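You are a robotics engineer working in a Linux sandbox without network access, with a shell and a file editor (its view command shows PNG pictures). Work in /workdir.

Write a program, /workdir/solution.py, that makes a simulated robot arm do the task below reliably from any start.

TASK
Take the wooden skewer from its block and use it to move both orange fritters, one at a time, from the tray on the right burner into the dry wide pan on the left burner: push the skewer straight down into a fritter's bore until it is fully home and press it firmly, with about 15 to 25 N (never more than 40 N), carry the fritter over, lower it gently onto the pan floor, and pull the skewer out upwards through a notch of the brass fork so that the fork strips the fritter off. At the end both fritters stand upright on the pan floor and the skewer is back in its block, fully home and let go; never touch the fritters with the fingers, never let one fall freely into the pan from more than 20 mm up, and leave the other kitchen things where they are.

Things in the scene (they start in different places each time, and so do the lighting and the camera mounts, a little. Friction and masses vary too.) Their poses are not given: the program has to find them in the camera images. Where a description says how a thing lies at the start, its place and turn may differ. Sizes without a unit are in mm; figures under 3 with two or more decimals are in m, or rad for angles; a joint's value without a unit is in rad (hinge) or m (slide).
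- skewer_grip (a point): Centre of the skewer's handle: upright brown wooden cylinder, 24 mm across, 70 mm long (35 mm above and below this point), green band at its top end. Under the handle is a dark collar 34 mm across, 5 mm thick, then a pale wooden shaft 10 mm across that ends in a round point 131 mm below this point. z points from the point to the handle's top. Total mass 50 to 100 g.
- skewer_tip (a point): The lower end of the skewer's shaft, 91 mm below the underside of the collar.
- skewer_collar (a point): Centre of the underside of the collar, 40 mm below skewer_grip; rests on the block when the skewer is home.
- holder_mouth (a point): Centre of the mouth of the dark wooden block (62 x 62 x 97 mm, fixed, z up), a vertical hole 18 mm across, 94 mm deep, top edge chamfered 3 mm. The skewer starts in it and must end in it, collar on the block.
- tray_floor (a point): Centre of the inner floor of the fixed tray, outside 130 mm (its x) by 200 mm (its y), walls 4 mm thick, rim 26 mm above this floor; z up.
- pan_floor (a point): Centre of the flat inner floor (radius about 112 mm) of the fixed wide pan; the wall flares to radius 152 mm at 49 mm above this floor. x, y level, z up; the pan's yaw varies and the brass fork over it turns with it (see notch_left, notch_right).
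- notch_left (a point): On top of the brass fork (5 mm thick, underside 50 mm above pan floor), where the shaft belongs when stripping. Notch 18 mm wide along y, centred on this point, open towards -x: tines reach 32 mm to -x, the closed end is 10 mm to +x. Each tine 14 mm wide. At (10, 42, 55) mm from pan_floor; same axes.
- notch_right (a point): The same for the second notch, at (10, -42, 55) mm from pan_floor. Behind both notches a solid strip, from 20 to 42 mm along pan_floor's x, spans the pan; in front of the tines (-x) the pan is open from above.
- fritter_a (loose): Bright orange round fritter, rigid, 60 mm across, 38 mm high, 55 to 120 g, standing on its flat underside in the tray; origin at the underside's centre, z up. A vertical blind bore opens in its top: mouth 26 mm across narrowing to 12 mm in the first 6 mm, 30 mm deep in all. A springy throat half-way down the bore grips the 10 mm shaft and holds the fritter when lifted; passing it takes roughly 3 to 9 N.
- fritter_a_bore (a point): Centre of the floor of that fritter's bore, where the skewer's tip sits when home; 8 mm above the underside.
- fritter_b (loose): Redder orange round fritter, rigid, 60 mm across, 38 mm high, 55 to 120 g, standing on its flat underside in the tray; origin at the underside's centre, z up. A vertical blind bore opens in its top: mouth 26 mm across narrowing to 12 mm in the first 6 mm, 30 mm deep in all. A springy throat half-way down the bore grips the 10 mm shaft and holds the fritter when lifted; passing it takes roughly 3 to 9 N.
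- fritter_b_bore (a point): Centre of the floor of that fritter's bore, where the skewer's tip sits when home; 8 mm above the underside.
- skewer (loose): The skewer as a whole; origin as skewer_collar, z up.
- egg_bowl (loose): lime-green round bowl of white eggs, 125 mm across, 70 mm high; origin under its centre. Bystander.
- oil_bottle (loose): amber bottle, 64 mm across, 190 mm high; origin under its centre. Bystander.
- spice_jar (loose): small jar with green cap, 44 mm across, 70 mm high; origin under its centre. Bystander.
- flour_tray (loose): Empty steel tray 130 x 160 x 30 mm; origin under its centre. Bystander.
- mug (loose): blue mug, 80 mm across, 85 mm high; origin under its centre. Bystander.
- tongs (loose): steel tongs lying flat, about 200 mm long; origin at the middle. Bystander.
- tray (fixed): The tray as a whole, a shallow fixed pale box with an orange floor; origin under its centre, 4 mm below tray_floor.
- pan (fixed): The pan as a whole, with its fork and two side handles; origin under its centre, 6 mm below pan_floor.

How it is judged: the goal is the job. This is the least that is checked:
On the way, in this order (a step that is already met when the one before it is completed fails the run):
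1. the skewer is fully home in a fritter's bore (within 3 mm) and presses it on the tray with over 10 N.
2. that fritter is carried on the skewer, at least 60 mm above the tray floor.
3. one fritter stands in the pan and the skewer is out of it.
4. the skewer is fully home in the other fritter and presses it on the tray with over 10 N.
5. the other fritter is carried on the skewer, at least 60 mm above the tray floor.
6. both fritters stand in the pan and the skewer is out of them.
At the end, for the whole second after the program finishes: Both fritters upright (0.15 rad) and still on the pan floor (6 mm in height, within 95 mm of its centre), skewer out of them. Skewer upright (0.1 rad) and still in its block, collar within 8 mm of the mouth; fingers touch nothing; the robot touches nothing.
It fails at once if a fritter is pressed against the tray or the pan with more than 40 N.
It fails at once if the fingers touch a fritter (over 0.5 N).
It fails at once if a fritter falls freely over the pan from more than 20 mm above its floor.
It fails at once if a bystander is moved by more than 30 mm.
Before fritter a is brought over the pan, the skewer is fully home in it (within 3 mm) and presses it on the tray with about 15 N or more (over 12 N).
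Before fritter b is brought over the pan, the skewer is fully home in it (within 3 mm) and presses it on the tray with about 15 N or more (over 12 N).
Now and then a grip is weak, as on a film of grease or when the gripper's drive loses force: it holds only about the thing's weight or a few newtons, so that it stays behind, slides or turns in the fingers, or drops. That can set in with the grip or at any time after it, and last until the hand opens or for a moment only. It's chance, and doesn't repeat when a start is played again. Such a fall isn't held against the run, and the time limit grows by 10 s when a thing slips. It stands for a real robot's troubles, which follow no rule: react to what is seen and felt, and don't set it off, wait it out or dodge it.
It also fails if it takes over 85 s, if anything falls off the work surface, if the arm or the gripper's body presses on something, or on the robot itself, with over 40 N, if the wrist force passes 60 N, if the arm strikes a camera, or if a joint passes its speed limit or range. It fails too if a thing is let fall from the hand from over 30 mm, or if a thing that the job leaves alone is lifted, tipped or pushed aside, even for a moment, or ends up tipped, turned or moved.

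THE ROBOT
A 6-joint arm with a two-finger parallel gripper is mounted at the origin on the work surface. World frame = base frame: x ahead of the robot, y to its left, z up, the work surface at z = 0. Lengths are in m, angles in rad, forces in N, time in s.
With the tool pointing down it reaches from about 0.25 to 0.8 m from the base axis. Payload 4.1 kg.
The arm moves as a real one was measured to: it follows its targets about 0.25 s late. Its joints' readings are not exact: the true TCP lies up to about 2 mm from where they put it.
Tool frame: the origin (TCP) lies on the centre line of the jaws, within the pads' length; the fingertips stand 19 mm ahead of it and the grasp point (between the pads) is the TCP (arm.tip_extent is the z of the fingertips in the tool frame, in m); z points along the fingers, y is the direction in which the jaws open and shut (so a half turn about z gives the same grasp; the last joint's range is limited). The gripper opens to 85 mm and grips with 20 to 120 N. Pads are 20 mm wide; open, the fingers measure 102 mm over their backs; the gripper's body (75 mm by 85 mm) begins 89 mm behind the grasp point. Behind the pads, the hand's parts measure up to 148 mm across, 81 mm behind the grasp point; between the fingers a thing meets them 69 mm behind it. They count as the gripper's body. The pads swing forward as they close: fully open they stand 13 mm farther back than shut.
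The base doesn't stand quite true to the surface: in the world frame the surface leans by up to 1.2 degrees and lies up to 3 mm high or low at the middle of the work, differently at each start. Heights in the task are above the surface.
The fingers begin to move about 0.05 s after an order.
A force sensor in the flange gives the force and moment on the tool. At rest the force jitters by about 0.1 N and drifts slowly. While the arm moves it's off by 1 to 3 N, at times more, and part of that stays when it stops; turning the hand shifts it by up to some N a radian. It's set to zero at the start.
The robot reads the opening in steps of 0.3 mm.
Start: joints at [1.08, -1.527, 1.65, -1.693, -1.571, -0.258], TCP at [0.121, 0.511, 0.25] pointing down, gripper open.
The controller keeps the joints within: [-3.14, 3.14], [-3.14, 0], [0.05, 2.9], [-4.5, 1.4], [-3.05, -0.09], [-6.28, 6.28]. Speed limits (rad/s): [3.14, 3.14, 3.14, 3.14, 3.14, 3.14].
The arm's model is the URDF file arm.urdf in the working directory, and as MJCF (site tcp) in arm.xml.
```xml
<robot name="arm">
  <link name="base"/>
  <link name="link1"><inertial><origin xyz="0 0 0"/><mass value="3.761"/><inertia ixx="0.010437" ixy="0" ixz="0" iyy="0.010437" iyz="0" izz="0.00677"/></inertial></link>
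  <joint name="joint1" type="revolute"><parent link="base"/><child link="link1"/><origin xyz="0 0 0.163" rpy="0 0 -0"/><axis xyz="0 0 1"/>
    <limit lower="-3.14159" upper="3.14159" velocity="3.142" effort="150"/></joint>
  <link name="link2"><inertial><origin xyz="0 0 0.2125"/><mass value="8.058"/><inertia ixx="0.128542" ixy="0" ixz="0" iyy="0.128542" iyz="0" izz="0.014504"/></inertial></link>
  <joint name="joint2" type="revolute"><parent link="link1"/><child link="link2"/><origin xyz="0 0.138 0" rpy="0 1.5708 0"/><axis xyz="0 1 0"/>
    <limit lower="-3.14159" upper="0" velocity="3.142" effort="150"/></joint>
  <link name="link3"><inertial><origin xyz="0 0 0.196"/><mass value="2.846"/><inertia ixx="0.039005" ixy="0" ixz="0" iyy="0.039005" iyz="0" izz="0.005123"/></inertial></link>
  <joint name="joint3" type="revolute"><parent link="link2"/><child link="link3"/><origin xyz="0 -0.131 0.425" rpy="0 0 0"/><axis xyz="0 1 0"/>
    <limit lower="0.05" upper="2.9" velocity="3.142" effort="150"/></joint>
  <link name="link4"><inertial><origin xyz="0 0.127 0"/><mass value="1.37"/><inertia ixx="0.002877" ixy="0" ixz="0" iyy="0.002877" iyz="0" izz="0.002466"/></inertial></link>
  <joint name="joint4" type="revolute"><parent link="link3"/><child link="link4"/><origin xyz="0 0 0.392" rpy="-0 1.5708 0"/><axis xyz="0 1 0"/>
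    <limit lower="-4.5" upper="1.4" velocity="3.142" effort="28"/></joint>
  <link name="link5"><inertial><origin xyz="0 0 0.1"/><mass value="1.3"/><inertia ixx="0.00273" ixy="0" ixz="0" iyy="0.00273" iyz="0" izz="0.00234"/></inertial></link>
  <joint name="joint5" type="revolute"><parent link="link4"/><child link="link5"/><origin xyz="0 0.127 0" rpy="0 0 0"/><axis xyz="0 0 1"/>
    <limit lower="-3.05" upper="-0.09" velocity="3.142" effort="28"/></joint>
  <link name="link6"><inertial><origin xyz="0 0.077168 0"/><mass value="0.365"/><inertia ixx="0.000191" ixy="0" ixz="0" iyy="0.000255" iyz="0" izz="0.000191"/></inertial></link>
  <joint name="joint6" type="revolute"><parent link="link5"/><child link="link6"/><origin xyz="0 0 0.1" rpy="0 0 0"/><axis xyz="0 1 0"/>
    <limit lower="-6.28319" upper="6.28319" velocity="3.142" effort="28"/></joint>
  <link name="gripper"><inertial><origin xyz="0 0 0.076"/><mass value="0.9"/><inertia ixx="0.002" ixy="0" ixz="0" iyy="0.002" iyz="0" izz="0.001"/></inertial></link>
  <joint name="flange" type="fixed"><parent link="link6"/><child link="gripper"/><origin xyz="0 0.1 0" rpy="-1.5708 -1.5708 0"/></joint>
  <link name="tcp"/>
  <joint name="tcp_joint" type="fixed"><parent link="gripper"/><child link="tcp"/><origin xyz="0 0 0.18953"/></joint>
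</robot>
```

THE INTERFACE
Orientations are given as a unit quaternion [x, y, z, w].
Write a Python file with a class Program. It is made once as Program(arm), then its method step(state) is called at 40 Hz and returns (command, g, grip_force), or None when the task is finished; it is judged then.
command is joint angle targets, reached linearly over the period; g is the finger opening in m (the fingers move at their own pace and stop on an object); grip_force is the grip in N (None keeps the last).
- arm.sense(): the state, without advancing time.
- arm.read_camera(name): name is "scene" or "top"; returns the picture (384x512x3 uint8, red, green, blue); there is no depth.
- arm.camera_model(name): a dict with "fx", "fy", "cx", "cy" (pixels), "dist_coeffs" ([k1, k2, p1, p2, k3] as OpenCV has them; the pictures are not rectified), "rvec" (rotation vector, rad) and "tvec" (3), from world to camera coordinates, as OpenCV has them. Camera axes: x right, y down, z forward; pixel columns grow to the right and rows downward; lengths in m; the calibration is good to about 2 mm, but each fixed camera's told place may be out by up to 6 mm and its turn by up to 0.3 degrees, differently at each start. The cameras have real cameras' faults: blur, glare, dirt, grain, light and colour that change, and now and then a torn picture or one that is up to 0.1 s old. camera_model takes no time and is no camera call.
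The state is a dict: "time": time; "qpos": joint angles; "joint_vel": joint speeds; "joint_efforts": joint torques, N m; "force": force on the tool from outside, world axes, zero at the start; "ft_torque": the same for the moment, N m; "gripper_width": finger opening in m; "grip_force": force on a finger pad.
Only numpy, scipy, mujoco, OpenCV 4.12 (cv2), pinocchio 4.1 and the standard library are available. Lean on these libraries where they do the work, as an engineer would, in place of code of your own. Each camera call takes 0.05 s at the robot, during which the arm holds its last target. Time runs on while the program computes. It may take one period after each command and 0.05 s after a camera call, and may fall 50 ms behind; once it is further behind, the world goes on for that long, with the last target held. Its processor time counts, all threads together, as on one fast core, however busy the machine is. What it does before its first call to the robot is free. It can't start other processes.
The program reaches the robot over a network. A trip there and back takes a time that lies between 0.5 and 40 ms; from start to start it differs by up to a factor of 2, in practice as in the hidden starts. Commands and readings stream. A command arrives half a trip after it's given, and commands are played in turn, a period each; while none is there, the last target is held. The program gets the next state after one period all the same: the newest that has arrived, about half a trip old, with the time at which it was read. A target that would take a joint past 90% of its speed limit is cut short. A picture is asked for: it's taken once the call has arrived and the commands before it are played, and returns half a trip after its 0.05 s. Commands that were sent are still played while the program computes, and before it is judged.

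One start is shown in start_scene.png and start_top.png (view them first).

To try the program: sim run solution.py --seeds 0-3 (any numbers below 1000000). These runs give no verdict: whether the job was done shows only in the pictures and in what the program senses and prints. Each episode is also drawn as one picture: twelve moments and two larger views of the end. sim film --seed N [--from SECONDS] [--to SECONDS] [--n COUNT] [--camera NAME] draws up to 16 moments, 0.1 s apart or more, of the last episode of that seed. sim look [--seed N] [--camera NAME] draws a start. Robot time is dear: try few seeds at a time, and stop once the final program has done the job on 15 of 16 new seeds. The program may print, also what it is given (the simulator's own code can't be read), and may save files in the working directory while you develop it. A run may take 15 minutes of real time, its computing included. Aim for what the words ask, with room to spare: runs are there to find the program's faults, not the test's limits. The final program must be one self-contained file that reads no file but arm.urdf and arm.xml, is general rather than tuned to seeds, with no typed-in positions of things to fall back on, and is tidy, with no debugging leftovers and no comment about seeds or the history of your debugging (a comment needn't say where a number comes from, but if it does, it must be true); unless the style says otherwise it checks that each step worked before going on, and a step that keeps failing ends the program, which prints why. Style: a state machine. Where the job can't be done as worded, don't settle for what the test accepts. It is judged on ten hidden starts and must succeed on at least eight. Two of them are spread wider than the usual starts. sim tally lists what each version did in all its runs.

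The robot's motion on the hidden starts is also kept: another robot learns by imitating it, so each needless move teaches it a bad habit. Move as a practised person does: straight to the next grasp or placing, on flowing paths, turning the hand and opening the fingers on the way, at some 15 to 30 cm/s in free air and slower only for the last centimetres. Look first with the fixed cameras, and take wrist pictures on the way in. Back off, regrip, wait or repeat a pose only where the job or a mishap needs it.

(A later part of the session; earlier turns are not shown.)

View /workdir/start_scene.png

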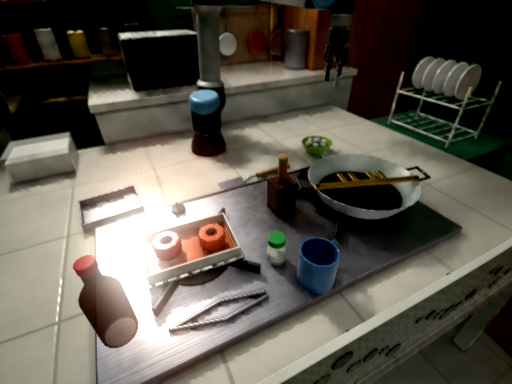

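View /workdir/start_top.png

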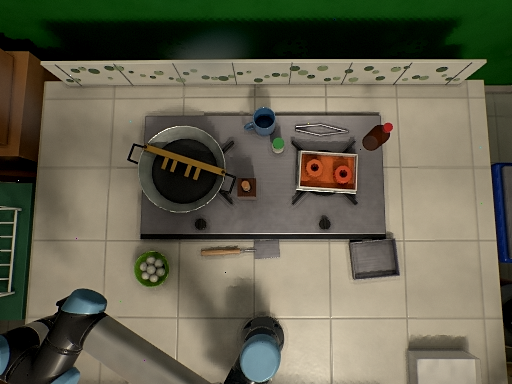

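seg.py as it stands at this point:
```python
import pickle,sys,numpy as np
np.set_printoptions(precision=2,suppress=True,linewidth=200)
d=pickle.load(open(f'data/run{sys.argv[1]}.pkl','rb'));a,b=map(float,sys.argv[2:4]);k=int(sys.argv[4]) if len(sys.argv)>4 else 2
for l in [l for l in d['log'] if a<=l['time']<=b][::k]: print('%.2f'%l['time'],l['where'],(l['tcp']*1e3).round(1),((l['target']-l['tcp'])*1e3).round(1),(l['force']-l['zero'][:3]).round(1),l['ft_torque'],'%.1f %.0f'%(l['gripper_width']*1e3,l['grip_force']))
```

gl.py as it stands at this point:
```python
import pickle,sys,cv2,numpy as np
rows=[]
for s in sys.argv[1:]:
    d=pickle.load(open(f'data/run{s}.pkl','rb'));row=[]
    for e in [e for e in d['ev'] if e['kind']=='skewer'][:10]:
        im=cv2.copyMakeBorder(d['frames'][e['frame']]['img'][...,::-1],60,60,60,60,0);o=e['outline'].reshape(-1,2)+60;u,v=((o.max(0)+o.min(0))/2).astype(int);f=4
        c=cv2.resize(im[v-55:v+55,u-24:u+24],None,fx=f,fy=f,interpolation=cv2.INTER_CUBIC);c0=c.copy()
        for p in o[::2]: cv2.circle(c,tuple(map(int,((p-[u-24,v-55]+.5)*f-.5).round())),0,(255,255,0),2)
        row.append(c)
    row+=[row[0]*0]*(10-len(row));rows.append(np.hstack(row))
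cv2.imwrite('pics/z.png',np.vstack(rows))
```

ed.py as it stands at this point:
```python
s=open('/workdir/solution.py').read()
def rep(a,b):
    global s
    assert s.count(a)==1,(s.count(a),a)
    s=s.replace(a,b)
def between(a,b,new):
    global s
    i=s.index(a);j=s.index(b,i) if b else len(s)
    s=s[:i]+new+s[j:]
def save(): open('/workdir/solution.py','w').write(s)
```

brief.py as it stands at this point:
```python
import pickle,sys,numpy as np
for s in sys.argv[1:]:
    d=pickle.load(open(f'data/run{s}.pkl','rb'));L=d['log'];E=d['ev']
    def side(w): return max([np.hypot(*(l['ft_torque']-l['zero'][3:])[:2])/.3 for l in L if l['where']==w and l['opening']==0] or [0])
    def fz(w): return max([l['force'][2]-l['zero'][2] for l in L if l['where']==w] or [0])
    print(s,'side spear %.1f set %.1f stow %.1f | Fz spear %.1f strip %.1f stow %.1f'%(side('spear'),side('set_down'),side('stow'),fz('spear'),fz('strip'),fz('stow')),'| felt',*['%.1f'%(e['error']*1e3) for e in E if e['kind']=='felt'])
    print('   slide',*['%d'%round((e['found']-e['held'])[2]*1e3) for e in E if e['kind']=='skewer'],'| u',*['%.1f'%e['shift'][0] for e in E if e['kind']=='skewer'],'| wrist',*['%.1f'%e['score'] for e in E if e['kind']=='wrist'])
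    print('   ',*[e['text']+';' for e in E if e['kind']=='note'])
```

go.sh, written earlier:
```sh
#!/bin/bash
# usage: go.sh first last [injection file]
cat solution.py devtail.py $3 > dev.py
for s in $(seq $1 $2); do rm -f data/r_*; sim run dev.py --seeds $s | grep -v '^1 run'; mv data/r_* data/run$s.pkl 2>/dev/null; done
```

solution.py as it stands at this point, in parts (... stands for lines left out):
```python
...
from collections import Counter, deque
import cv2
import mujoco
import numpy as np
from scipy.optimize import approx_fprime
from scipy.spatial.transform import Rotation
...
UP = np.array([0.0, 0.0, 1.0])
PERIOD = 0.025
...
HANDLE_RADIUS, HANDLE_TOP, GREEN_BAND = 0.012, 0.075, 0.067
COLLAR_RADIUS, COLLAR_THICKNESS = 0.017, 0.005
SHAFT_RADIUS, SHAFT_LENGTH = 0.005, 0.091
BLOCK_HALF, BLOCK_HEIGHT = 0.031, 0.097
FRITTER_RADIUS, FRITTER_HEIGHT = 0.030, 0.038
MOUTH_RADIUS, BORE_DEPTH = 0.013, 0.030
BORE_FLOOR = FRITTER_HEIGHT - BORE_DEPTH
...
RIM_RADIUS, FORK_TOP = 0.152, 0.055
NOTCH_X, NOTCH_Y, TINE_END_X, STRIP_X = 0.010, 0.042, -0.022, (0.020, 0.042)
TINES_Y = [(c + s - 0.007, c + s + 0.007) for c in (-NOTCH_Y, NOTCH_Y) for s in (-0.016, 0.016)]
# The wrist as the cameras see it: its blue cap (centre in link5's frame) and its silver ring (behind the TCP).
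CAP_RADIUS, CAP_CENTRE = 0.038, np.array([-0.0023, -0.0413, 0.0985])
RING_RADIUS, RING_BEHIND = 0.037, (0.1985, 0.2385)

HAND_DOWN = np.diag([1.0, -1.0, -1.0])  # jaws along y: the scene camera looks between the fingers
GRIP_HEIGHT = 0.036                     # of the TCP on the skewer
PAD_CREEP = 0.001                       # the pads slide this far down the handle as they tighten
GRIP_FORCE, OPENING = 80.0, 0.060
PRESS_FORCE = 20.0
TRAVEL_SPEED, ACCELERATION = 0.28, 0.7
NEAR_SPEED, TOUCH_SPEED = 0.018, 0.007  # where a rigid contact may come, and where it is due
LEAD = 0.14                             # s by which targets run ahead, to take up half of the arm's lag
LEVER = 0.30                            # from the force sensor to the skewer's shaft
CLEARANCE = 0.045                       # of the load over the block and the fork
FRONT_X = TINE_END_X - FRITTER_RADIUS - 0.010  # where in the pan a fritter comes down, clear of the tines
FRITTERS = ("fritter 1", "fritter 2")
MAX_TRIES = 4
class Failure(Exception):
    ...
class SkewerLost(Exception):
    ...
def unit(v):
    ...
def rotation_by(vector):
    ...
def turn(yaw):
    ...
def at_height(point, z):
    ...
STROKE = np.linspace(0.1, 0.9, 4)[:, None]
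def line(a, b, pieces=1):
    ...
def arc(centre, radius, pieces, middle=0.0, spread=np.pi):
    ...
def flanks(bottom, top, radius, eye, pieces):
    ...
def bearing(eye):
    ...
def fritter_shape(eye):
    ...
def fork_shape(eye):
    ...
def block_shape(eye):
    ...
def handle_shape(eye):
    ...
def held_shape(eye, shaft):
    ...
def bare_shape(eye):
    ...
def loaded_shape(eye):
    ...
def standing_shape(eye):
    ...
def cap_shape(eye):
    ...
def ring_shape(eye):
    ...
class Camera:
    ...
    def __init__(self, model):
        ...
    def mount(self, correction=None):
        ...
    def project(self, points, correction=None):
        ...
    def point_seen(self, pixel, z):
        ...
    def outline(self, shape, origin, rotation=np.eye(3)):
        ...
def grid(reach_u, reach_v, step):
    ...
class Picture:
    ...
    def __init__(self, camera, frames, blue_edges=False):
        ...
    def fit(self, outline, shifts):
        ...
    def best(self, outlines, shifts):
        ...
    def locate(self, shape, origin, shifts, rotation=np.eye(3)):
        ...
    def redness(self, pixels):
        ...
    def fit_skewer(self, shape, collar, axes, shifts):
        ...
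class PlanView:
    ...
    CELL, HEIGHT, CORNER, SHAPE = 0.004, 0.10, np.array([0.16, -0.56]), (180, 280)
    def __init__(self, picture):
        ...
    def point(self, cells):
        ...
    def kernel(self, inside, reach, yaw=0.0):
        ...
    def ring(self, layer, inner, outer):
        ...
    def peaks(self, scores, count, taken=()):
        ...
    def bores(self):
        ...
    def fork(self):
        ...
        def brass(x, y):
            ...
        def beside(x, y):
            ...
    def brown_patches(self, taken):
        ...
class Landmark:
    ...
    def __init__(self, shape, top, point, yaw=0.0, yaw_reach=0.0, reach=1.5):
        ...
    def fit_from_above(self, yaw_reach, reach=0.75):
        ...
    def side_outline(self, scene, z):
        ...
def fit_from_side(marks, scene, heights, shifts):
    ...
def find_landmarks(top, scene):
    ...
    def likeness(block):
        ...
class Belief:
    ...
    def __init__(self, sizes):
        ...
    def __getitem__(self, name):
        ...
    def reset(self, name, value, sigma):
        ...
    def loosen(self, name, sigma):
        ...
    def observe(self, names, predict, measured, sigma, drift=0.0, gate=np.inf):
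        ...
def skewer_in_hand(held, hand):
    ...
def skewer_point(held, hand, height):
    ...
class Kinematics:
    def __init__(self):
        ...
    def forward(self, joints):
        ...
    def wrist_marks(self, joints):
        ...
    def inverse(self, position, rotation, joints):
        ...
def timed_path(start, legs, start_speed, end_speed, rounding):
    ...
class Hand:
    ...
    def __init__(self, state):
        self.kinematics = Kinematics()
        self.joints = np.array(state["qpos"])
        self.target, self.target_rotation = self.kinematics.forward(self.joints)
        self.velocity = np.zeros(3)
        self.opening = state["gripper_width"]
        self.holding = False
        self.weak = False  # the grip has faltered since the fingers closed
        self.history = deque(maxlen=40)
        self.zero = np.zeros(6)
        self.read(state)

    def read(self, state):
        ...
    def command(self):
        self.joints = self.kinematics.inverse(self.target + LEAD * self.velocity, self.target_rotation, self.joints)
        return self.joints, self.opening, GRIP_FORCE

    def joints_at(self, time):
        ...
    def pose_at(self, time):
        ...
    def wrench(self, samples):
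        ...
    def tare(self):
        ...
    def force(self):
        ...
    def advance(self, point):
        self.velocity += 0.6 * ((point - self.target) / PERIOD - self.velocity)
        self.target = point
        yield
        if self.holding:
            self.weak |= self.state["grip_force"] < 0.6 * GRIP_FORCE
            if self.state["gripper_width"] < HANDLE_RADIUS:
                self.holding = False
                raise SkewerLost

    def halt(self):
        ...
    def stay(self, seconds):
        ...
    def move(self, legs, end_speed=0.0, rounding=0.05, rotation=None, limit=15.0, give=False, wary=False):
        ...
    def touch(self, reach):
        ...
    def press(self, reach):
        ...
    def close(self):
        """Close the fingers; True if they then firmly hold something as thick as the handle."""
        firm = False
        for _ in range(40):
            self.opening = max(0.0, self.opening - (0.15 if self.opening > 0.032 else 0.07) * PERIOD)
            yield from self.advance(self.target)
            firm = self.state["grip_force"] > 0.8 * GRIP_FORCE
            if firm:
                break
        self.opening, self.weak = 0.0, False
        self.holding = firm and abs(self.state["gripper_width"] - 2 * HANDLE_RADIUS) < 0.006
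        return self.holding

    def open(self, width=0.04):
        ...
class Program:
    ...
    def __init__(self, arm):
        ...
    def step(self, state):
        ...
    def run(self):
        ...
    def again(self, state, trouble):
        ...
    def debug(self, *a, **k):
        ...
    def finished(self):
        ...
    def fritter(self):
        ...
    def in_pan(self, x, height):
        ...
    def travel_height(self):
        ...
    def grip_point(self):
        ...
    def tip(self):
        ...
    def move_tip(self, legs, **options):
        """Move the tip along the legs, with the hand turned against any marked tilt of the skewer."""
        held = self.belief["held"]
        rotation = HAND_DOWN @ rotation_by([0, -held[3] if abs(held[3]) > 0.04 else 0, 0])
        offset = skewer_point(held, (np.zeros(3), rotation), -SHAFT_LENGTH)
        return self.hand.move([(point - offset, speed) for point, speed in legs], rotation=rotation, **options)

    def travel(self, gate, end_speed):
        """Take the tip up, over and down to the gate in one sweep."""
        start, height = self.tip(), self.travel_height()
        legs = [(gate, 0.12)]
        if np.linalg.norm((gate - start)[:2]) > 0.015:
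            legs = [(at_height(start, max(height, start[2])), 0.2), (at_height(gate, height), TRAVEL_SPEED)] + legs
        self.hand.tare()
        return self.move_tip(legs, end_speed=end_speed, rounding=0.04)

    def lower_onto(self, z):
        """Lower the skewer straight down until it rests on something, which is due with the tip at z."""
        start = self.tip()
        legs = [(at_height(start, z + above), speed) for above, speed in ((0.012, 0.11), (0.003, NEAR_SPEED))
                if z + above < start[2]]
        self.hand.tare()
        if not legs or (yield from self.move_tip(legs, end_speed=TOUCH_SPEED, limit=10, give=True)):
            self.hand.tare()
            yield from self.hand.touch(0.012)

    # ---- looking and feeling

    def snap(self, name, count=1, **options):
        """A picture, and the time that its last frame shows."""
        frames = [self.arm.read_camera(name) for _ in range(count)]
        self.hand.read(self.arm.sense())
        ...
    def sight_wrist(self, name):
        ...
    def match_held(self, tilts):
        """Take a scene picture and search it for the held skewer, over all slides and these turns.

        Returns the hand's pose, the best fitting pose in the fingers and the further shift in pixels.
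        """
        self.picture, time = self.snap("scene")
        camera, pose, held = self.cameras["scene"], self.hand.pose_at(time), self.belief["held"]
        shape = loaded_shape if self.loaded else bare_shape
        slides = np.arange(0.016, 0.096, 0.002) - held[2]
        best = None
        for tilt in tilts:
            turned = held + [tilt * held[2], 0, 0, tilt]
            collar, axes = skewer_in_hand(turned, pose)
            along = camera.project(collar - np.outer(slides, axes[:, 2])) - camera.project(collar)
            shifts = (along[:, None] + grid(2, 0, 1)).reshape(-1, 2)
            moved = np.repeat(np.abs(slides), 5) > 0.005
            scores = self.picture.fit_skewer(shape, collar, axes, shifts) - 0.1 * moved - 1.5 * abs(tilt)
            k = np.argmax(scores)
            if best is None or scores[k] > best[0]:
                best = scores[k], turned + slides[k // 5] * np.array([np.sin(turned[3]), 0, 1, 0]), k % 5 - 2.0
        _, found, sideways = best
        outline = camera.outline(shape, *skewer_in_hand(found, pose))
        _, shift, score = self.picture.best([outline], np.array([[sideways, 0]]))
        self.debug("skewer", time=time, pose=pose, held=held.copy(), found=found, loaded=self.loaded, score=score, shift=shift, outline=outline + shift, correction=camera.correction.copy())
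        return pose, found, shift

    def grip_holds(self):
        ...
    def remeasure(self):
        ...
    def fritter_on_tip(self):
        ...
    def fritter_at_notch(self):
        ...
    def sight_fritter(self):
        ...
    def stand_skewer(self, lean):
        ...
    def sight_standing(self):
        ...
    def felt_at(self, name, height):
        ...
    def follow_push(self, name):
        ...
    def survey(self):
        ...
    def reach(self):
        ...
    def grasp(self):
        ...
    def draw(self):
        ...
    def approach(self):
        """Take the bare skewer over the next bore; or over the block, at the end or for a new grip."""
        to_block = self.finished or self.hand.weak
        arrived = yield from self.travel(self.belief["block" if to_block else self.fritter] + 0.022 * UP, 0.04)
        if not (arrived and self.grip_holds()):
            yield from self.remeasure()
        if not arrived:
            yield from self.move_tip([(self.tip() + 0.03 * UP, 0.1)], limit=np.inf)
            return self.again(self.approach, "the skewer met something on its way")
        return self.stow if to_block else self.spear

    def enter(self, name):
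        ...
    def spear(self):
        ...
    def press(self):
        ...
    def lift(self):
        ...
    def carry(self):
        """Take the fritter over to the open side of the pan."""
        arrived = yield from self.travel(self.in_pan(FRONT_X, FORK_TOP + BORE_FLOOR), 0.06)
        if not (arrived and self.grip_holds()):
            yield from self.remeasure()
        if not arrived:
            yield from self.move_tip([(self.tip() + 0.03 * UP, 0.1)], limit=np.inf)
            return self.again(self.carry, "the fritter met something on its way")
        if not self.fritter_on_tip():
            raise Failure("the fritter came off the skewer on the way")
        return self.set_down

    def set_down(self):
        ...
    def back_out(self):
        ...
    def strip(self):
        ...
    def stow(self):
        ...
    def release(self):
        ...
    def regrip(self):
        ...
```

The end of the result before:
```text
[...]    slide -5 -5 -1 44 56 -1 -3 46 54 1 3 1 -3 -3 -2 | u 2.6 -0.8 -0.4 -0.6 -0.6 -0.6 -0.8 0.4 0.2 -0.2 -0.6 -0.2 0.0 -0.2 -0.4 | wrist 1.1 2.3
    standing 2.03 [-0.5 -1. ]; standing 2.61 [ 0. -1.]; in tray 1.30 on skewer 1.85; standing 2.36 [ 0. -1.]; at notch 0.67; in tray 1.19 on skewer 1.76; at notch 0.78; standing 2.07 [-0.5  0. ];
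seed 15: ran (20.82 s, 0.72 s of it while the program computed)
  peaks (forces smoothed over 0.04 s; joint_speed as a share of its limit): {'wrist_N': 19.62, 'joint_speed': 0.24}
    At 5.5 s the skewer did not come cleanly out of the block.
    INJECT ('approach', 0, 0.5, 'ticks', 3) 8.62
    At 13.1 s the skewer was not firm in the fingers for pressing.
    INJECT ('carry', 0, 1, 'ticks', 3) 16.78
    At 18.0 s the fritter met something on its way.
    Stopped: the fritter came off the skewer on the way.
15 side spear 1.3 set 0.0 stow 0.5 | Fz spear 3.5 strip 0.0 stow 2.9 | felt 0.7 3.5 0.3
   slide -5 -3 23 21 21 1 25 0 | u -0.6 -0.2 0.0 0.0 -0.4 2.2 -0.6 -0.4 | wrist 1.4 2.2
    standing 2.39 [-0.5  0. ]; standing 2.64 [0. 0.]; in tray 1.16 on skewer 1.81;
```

```bash
cd /workdir; python seg.py 15 16.6 19.5 4; python gl.py 15; sim film --seed 15 --from 16.5 --to 20 --n 12
```

View /workdir/pics/z.png

```text
16.61 carry [569.5 -70.  294. ] [-3.2 35.5 -0.3] [ 0.3 -0.3  0.3] [ 0.08 -0.02 -0.07] 21.7 78
16.71 carry [568.  -41.5 293.8] [-3.3 35.  -0.1] [ 0.8 -0.5  1.4] [ 0.09 -0.   -0.06] 21.7 78
16.81 carry [566.5 -13.2 293.7] [-3.3 34.7 -0. ] [ 0.7 -0.9  0.7] [ 0.08 -0.02 -0.05] 21.7 78
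16.91 carry [565.   14.9 293.8] [-3.3 34.7 -0. ] [-0.  -0.6  1.5] [ 0.07  0.01 -0.06] 25.5 78
17.01 carry [563.5  43.  293.6] [-3.2 34.6  0.1] [ 0.3 -0.5  3. ] [ 0.09 -0.   -0.07] 19.3 78
17.11 carry [562.3  70.5 294.2] [0. 0. 0.] [ 1.  -5.3 20.7] [-2.43  0.02 -0.07] 19.3 81
17.21 carry [560.6  95.3 294. ] [  1.7 -24.7   0.2] [-0.5  6.3  1.4] [ 1.1   0.06 -0.08] 19.3 79
17.31 carry [561.1  91.  293.9] [  1.2 -20.5   0.2] [-0.3 -0.1  1.3] [ 0.06  0.01 -0.05] 19.3 80
17.41 carry [561.7  81.7 294. ] [  0.6 -11.2   0.2] [-0.2 -0.9  1.8] [-0.03 -0.   -0.06] 19.3 79
17.57 carry [562.2  74.  294.1] [ 0.1 -3.5  2.1] [ 0.5 -0.7  1.3] [ 0.01 -0.01 -0.05] 19.3 79
17.67 carry [562.2  72.1 295.1] [ 0.1 -1.6  9.2] [-0.   0.3  1.2] [ 0.03  0.02 -0.05] 19.3 79
17.77 carry [562.2  71.3 300.6] [ 0.1 -0.7 13.4] [ 0.5 -0.2  0.6] [ 0.04  0.01 -0.07] 19.3 79
17.87 carry [562.4  70.8 310.4] [-0.1 -0.3 11.8] [-0.5  0.4  0.9] [ 0.06  0.02 -0.06] 19.3 79
17.97 carry [562.6  70.6 320. ] [-0.3  0.5  4.1] [0.1 0.2 1.3] [ 0.04  0.01 -0.04] 19.3 79
18.07 carry [562.5  70.8 324.8] [-0.6  5.3 -0.8] [ 0.2 -0.3  0.6] [-0.   -0.   -0.03] 19.3 79
18.17 carry [562.3  73.8 325.2] [-1.1 14.8 -1.4] [ 0.4 -1.7  0.1] [-0.07 -0.01 -0.06] 19.3 79
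18.27 carry [561.7  83.4 324.5] [-1.7 24.6 -1.2] [ 0.3 -1.7 -0.7] [-0.08 -0.   -0.06] 19.3 79
18.37 carry [560.9 100.4 323.7] [-2.5 33.7 -1.1] [ 0.5 -1.5  0.4] [-0.07 -0.02 -0.06] 19.3 79
18.47 carry [559.9 124.7 322.9] [-3.2 37.5 -1. ] [ 0.7 -1.  -0.4] [-0.01 -0.01 -0.07] 19.3 79
18.57 carry [558.5 153.2 322.2] [-3.5 37.  -1. ] [-0.1 -0.7 -0.8] [ 0.06  0.02 -0.07] 19.3 79
18.67 carry [556.9 182.1 321.5] [-3.6 36.1 -1. ] [ 0.8 -0.3  0.3] [ 0.09  0.   -0.06] 19.3 79
18.77 carry [555.2 210.7 320.8] [-3.6 34.4 -1. ] [ 0.3 -0.6 -0.7] [ 0.08 -0.   -0.06] 19.3 79
18.87 carry [553.5 238.5 320.2] [-3.1 27.  -1. ] [-1.1  0.4 -0.3] [ 0.17  0.01 -0.07] 19.3 79
18.97 carry [551.7 261.8 319.5] [-2.4 20.4 -4.7] [-0.4 -0.1 -0.1] [ 0.17  0.01 -0.06] 19.3 79
19.07 carry [550.4 279.6 316.9] [ -1.7  13.6 -11.5] [ 0.4 -0.1  0. ] [ 0.14  0.02 -0.07] 19.3 79
19.17 carry [549.3 292.9 309.1] [ -0.9   5.5 -14.6] [0.9 0.1 0.4] [ 0.19  0.03 -0.06] 19.3 79
19.27 carry [548.8 299.6 298.4] [ -0.5   0.7 -15.7] [0.1 0.1 0.1] [ 0.15 -0.   -0.06] 19.3 79
19.37 carry [548.5 302.  286.4] [ -0.3  -1.6 -15.3] [0.2 0.6 0.1] [ 0.11  0.02 -0.03] 19.3 79
picture: /workdir/pics/part_0_15.png
```

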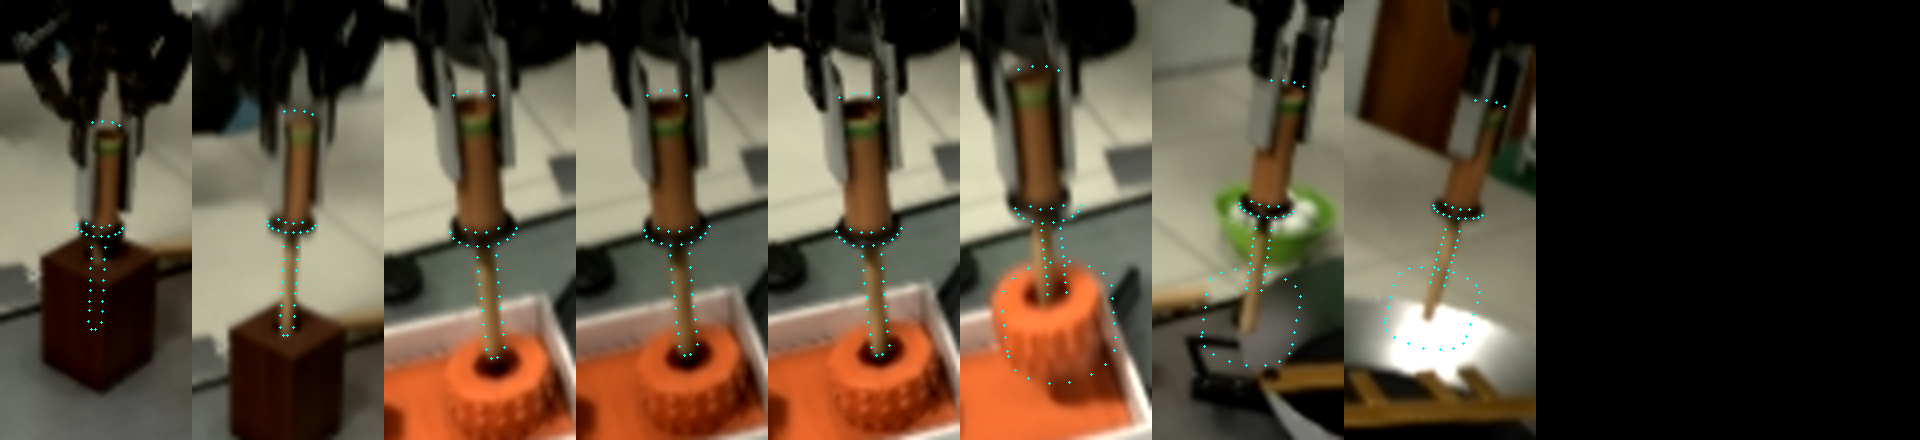

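```bash
cd /workdir; python - <<'E'
from ed import *
rep("GRIP_FORCE, OPENING = 80.0, 0.060","GRIP_FORCE, SLIP_GRIP_FORCE, OPENING = 80.0, 120.0, 0.060")
rep("return self.joints, self.opening, GRIP_FORCE","return self.joints, self.opening, SLIP_GRIP_FORCE if self.holding and self.weak else GRIP_FORCE")
rep('''        self.weak = False  # the grip has faltered since the fingers closed
''','''        self.weak = False     # the grip has faltered since the fingers closed
        self.widths = []      # the first readings of the opening since then
''')
rep('''            self.weak |= self.state["grip_force"] < 0.6 * GRIP_FORCE
            if self.state["gripper_width"] < HANDLE_RADIUS:
                self.holding = False
                raise SkewerLost
''','''            self.watch_grip()

    def watch_grip(self):
        """A failing drive shows in the pads' force. A sliding handle, less and less of it in the pads, in the opening."""
        width = self.state["gripper_width"]
        if width < HANDLE_RADIUS:
            self.holding = False
            raise SkewerLost
        if len(self.widths) < 8:
            self.widths.append(width)
        self.weak |= self.state["grip_force"] < 0.6 * GRIP_FORCE or width < min(self.widths) - 0.0007
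''')
rep("self.opening, self.weak = 0.0, False","self.opening, self.weak, self.widths = 0.0, False, []")
rep("- 0.1 * moved - 1.5 * abs(tilt)","- 0.1 * moved - 0.03 * np.abs(aside) - 1.5 * abs(tilt)")
between("        slides = np.arange(0.016","        _, found, sideways",'''        slides, aside = (a.ravel() for a in np.meshgrid(np.arange(0.016, 0.096, 0.002) - held[2], np.arange(-2, 3)))
        doubt = 0.1 * (np.abs(slides) > 0.005) + 0.04 * np.abs(aside)
        fits = []
        for tilt in tilts:
            turned = held + [tilt * held[2], 0, 0, tilt]
            collar, axes = skewer_in_hand(turned, pose)
            shifts = camera.project(collar - np.outer(slides, axes[:, 2])) - camera.project(collar)
            shifts[:, 0] += aside
            scores = self.picture.fit_skewer(shape, collar, axes, shifts) - doubt - 1.5 * abs(tilt)
            k = np.argmax(scores)
            fits.append((scores[k], turned + slides[k] * np.array([np.sin(turned[3]), 0, 1, 0]), aside[k]))
''')
rep("_, found, sideways = best","_, found, sideways = max(fits, key=lambda fit: fit[0])")
between("    def travel(self","    def lower_onto",'''    def travel(self, gate, end_speed):
        """Take the tip up, over and down to the gate in one sweep. Returns what cut that short, if anything did."""
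        start, height, weak = self.tip(), self.travel_height(), self.hand.weak
        gate = gate + 0.015 * UP * weak
        legs = [(gate, 0.12)]
        if np.linalg.norm((gate - start)[:2]) > 0.015:
            legs = [(at_height(start, max(height, start[2])), 0.2), (at_height(gate, height), TRAVEL_SPEED)] + legs
        self.hand.tare()
        arrived = yield from self.move_tip(legs, end_speed=end_speed, rounding=0.04, wary=not weak)
        faltered = self.hand.weak and not weak
        if not (arrived and self.grip_holds()):
            yield from self.remeasure()
        if arrived:
            return None
        if faltered:
            return "the grip gave way in mid-air"
        yield from self.move_tip([(self.tip() + 0.03 * UP, 0.1)], limit=np.inf)
        return "the load met something on its way"

''')
between('''        arrived = yield from self.travel(self.belief["block" if''','''        return self.stow if to_block''','''        trouble = yield from self.travel(self.belief["block" if to_block else self.fritter] + 0.022 * UP, 0.04)
        if trouble:
            return self.again(self.approach, trouble)
''')
between('''        arrived = yield from self.travel(self.in_pan''','''        if not self.fritter_on_tip():''','''        trouble = yield from self.travel(self.in_pan(FRONT_X, FORK_TOP + BORE_FLOOR), 0.06)
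        if trouble:
            return self.again(self.carry, trouble)
''')
save()
E
./go.sh 100 111; python brief.py $(seq 100 111)
```

```text
seed 100: ran (38.42 s, 0.8 s of it while the program computed)
  peaks (forces smoothed over 0.04 s; joint_speed as a share of its limit): {'wrist_N': 18.97, 'joint_speed': 0.24}
    Done: both fritters are in the pan and the skewer is in its block.
seed 101: ran (37.42 s, 0.71 s of it while the program computed)
  peaks (forces smoothed over 0.04 s; joint_speed as a share of its limit): {'wrist_N': 18.82, 'joint_speed': 0.23}
    Done: both fritters are in the pan and the skewer is in its block.
seed 102: ran (38.37 s, 0.66 s of it while the program computed)
  peaks (forces smoothed over 0.04 s; joint_speed as a share of its limit): {'wrist_N': 18.69, 'joint_speed': 0.24}
    Done: both fritters are in the pan and the skewer is in its block.
seed 103: ran (37.73 s, 0.61 s of it while the program computed)
  peaks (forces smoothed over 0.04 s; joint_speed as a share of its limit): {'wrist_N': 18.8, 'joint_speed': 0.22}
    Done: both fritters are in the pan and the skewer is in its block.
seed 104: ran (38.01 s, 0.57 s of it while the program computed)
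  peaks (forces smoothed over 0.04 s; joint_speed as a share of its limit): {'wrist_N': 18.89, 'joint_speed': 0.24}
    Done: both fritters are in the pan and the skewer is in its block.
seed 105: ran (38.29 s, 0.62 s of it while the program computed)
  peaks (forces smoothed over 0.04 s; joint_speed as a share of its limit): {'wrist_N': 19.28, 'joint_speed': 0.24}
    Done: both fritters are in the pan and the skewer is in its block.
seed 106: ran (38.29 s, 0.36 s of it while the program computed)
  peaks (forces smoothed over 0.04 s; joint_speed as a share of its limit): {'wrist_N': 18.63, 'joint_speed': 0.24}
    Done: both fritters are in the pan and the skewer is in its block.
seed 107: ran (37.28 s, 0.57 s of it while the program computed)
  peaks (forces smoothed over 0.04 s; joint_speed as a share of its limit): {'wrist_N': 19.06, 'joint_speed': 0.22}
    Done: both fritters are in the pan and the skewer is in its block.
seed 108: ran (38.19 s, 0.42 s of it while the program computed)
  peaks (forces smoothed over 0.04 s; joint_speed as a share of its limit): {'wrist_N': 19.48, 'joint_speed': 0.23}
    Done: both fritters are in the pan and the skewer is in its block.
seed 109: ran (37.98 s, 0.42 s of it while the program computed)
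  peaks (forces smoothed over 0.04 s; joint_speed as a share of its limit): {'wrist_N': 19.0, 'joint_speed': 0.25}
    Done: both fritters are in the pan and the skewer is in its block.
seed 110: ran (37.59 s, 0.4 s of it while the program computed)
  peaks (forces smoothed over 0.04 s; joint_speed as a share of its limit): {'wrist_N': 18.95, 'joint_speed': 0.23}
    Done: both fritters are in the pan and the skewer is in its block.
seed 111: ran (37.5 s, 0.38 s of it while the program computed)
  peaks (forces smoothed over 0.04 s; joint_speed as a share of its limit): {'wrist_N': 18.49, 'joint_speed': 0.24}
    Done: both fritters are in the pan and the skewer is in its block.
100 side spear 2.5 set 0.5 stow 0.8 | Fz spear 4.1 strip 7.4 stow 4.3 | felt -1.1 -1.0 -0.5 0.3 1.0
   slide -3 -7 -4 0 2 0 -1 3 7 1 1 | u -1.0 -0.8 -0.2 0.2 0.0 -0.2 -0.2 0.0 -0.2 -0.4 -0.4 | wrist 1.4 2.0
    in tray 1.13 on skewer 2.01; at notch 0.68; in tray 1.19 on skewer 2.07; at notch 0.69; standing 2.80 [0. 1.];
101 side spear 1.7 set 0.4 stow 0.4 | Fz spear 3.8 strip 6.3 stow 1.4 | felt -2.3 -2.3 -0.3 0.6 1.1
   slide -5 -5 -4 -4 -1 -3 -5 -3 -3 -3 | u -0.8 0.0 0.2 0.6 0.4 0.0 0.0 -0.4 -0.2 0.0 | wrist 1.4 2.6
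    in tray 1.32 on skewer 2.14; at notch 0.73; in tray 1.29 on skewer 1.80; at notch 0.77; standing 2.44 [-0.5  0. ];
102 side spear 2.5 set 0.4 stow 0.8 | Fz spear 4.2 strip 7.4 stow 3.7 | felt -1.2 -0.3 -1.3 -0.9 1.0
   slide -5 -1 -2 -2 -2 0 -1 -1 -1 -1 | u -0.2 0.2 0.0 0.2 0.4 0.0 0.0 0.0 0.4 -0.2 | wrist 1.3 2.5
    in tray 1.26 on skewer 2.08; at notch 0.71; in tray 1.36 on skewer 2.10; at notch 0.98; standing 2.56 [-0.5  0. ];
103 side spear 1.1 set 0.4 stow 1.0 | Fz spear 3.5 strip 7.1 stow 4.5 | felt -0.3 -1.9 0.0 -0.0 1.0
   slide -1 -1 -5 1 -1 -1 -3 1 -1 -1 | u -0.8 -0.2 0.0 -0.2 0.2 0.0 0.0 -0.2 0.4 -0.8 | wrist 1.2 2.8
    in tray 1.40 on skewer 1.91; at notch 0.54; in tray 1.28 on skewer 1.93; at notch 0.66; standing 2.53 [0.  0.5];
104 side spear 1.7 set 0.4 stow 0.9 | Fz spear 3.5 strip 6.3 stow 4.4 | felt -1.6 -0.3 -1.3 -0.6 1.1
   slide -5 -5 -4 -4 1 -3 -3 -1 -3 -1 | u -0.4 0.2 -0.2 0.8 0.2 0.4 0.0 0.0 0.0 -0.2 | wrist 1.4 2.3
    in tray 1.40 on skewer 2.03; at notch 1.00; in tray 1.51 on skewer 2.07; at notch 0.82; standing 2.38 [0.  0.5];
105 side spear 1.3 set 0.5 stow 0.3 | Fz spear 2.9 strip 6.3 stow 2.1 | felt -0.2 -2.1 0.4 -0.0 1.0
   slide -3 -1 3 -1 -1 1 4 0 -2 0 | u -0.6 0.4 0.4 -0.2 0.0 0.4 0.2 -0.2 0.2 -0.6 | wrist 1.2 2.4
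    in tray 1.12 on skewer 1.69; at notch 0.68; in tray 0.98 on skewer 1.58; at notch 0.97; standing 2.31 [0.  0.5];
106 side spear 2.3 set 0.7 stow 1.5 | Fz spear 4.4 strip 6.9 stow 5.0 | felt -0.4 -2.7 -1.0 -1.3 1.1
   slide -5 -1 -3 -3 -4 0 -2 -2 -2 0 | u -0.6 -0.4 0.2 0.2 0.2 0.8 0.0 0.0 0.0 -0.4 | wrist 1.5 2.1 2.3
    in tray 1.39 on skewer 2.14; at notch 0.84; in tray 1.30 on skewer 1.87; at notch 0.82; standing 3.07 [-0.5  1. ];
107 side spear 2.8 set 0.4 stow 0.4 | Fz spear 3.5 strip 6.9 stow 1.8 | felt 1.3 -0.7 0.6 0.4 0.9
   slide -3 3 -1 4 -1 2 2 0 0 0 | u -1.6 -1.0 -0.8 -0.2 0.4 0.0 0.0 -0.2 -0.2 -0.6 | wrist 1.2 2.5
    in tray 1.43 on skewer 2.10; at notch 0.93; in tray 1.36 on skewer 1.98; at notch 0.93; standing 2.60 [0.  0.5];
108 side spear 2.4 set 0.5 stow 0.4 | Fz spear 3.7 strip 7.2 stow 1.7 | felt -2.3 1.3 -1.2 -0.8 1.1
   slide -3 -3 -4 2 -2 -3 -3 -1 -1 -1 | u -0.8 -0.4 0.0 0.4 0.4 0.4 0.2 -0.4 0.0 -0.6 | wrist 1.0 2.1
    in tray 0.95 on skewer 1.71; at notch 0.67; in tray 0.92 on skewer 1.63; at notch 0.66; standing 2.19 [-0.5  0.5];
109 side spear 1.5 set 0.4 stow 0.7 | Fz spear 3.2 strip 6.8 stow 3.5 | felt -2.4 -1.0 1.1 1.3 1.0
   slide -5 -1 -3 -1 -1 1 -1 1 -3 0 | u -0.8 -0.6 -0.2 0.0 0.4 0.2 0.0 -0.4 -0.6 -0.4 | wrist 1.2 2.2
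    in tray 1.49 on skewer 2.26; at notch 0.99; in tray 1.35 on skewer 1.99; at notch 0.78; standing 2.32 [-0.5  0. ];
110 side spear 1.4 set 0.4 stow 1.6 | Fz spear 3.3 strip 6.1 stow 5.1 | felt -4.1 -0.7 -1.4 -0.5 1.1
   slide -5 -5 -3 1 -2 -4 -3 -1 -4 -1 | u -0.4 0.0 0.0 0.8 0.4 0.0 -0.2 -0.4 1.0 -0.2 | wrist 1.4 2.3
    in tray 1.04 on skewer 1.57; at notch 0.63; in tray 1.06 on skewer 1.41; at notch 0.24; standing 2.01 [0. 0.];
111 side spear 2.6 set 0.3 stow 0.4 | Fz spear 4.0 strip 6.3 stow 1.6 | felt -1.3 -0.9 0.4 0.6 1.1
   slide -5 -3 4 -2 -2 -2 0 -1 -3 -1 | u -0.6 -0.6 -0.4 -0.2 0.4 1.0 1.0 0.2 -0.6 0.0 | wrist 1.5 2.9
    in tray 1.32 on skewer 1.69; at notch 0.77; in tray 1.72 on skewer 2.14; at notch 0.74; standing 2.74 [0. 0.];
```

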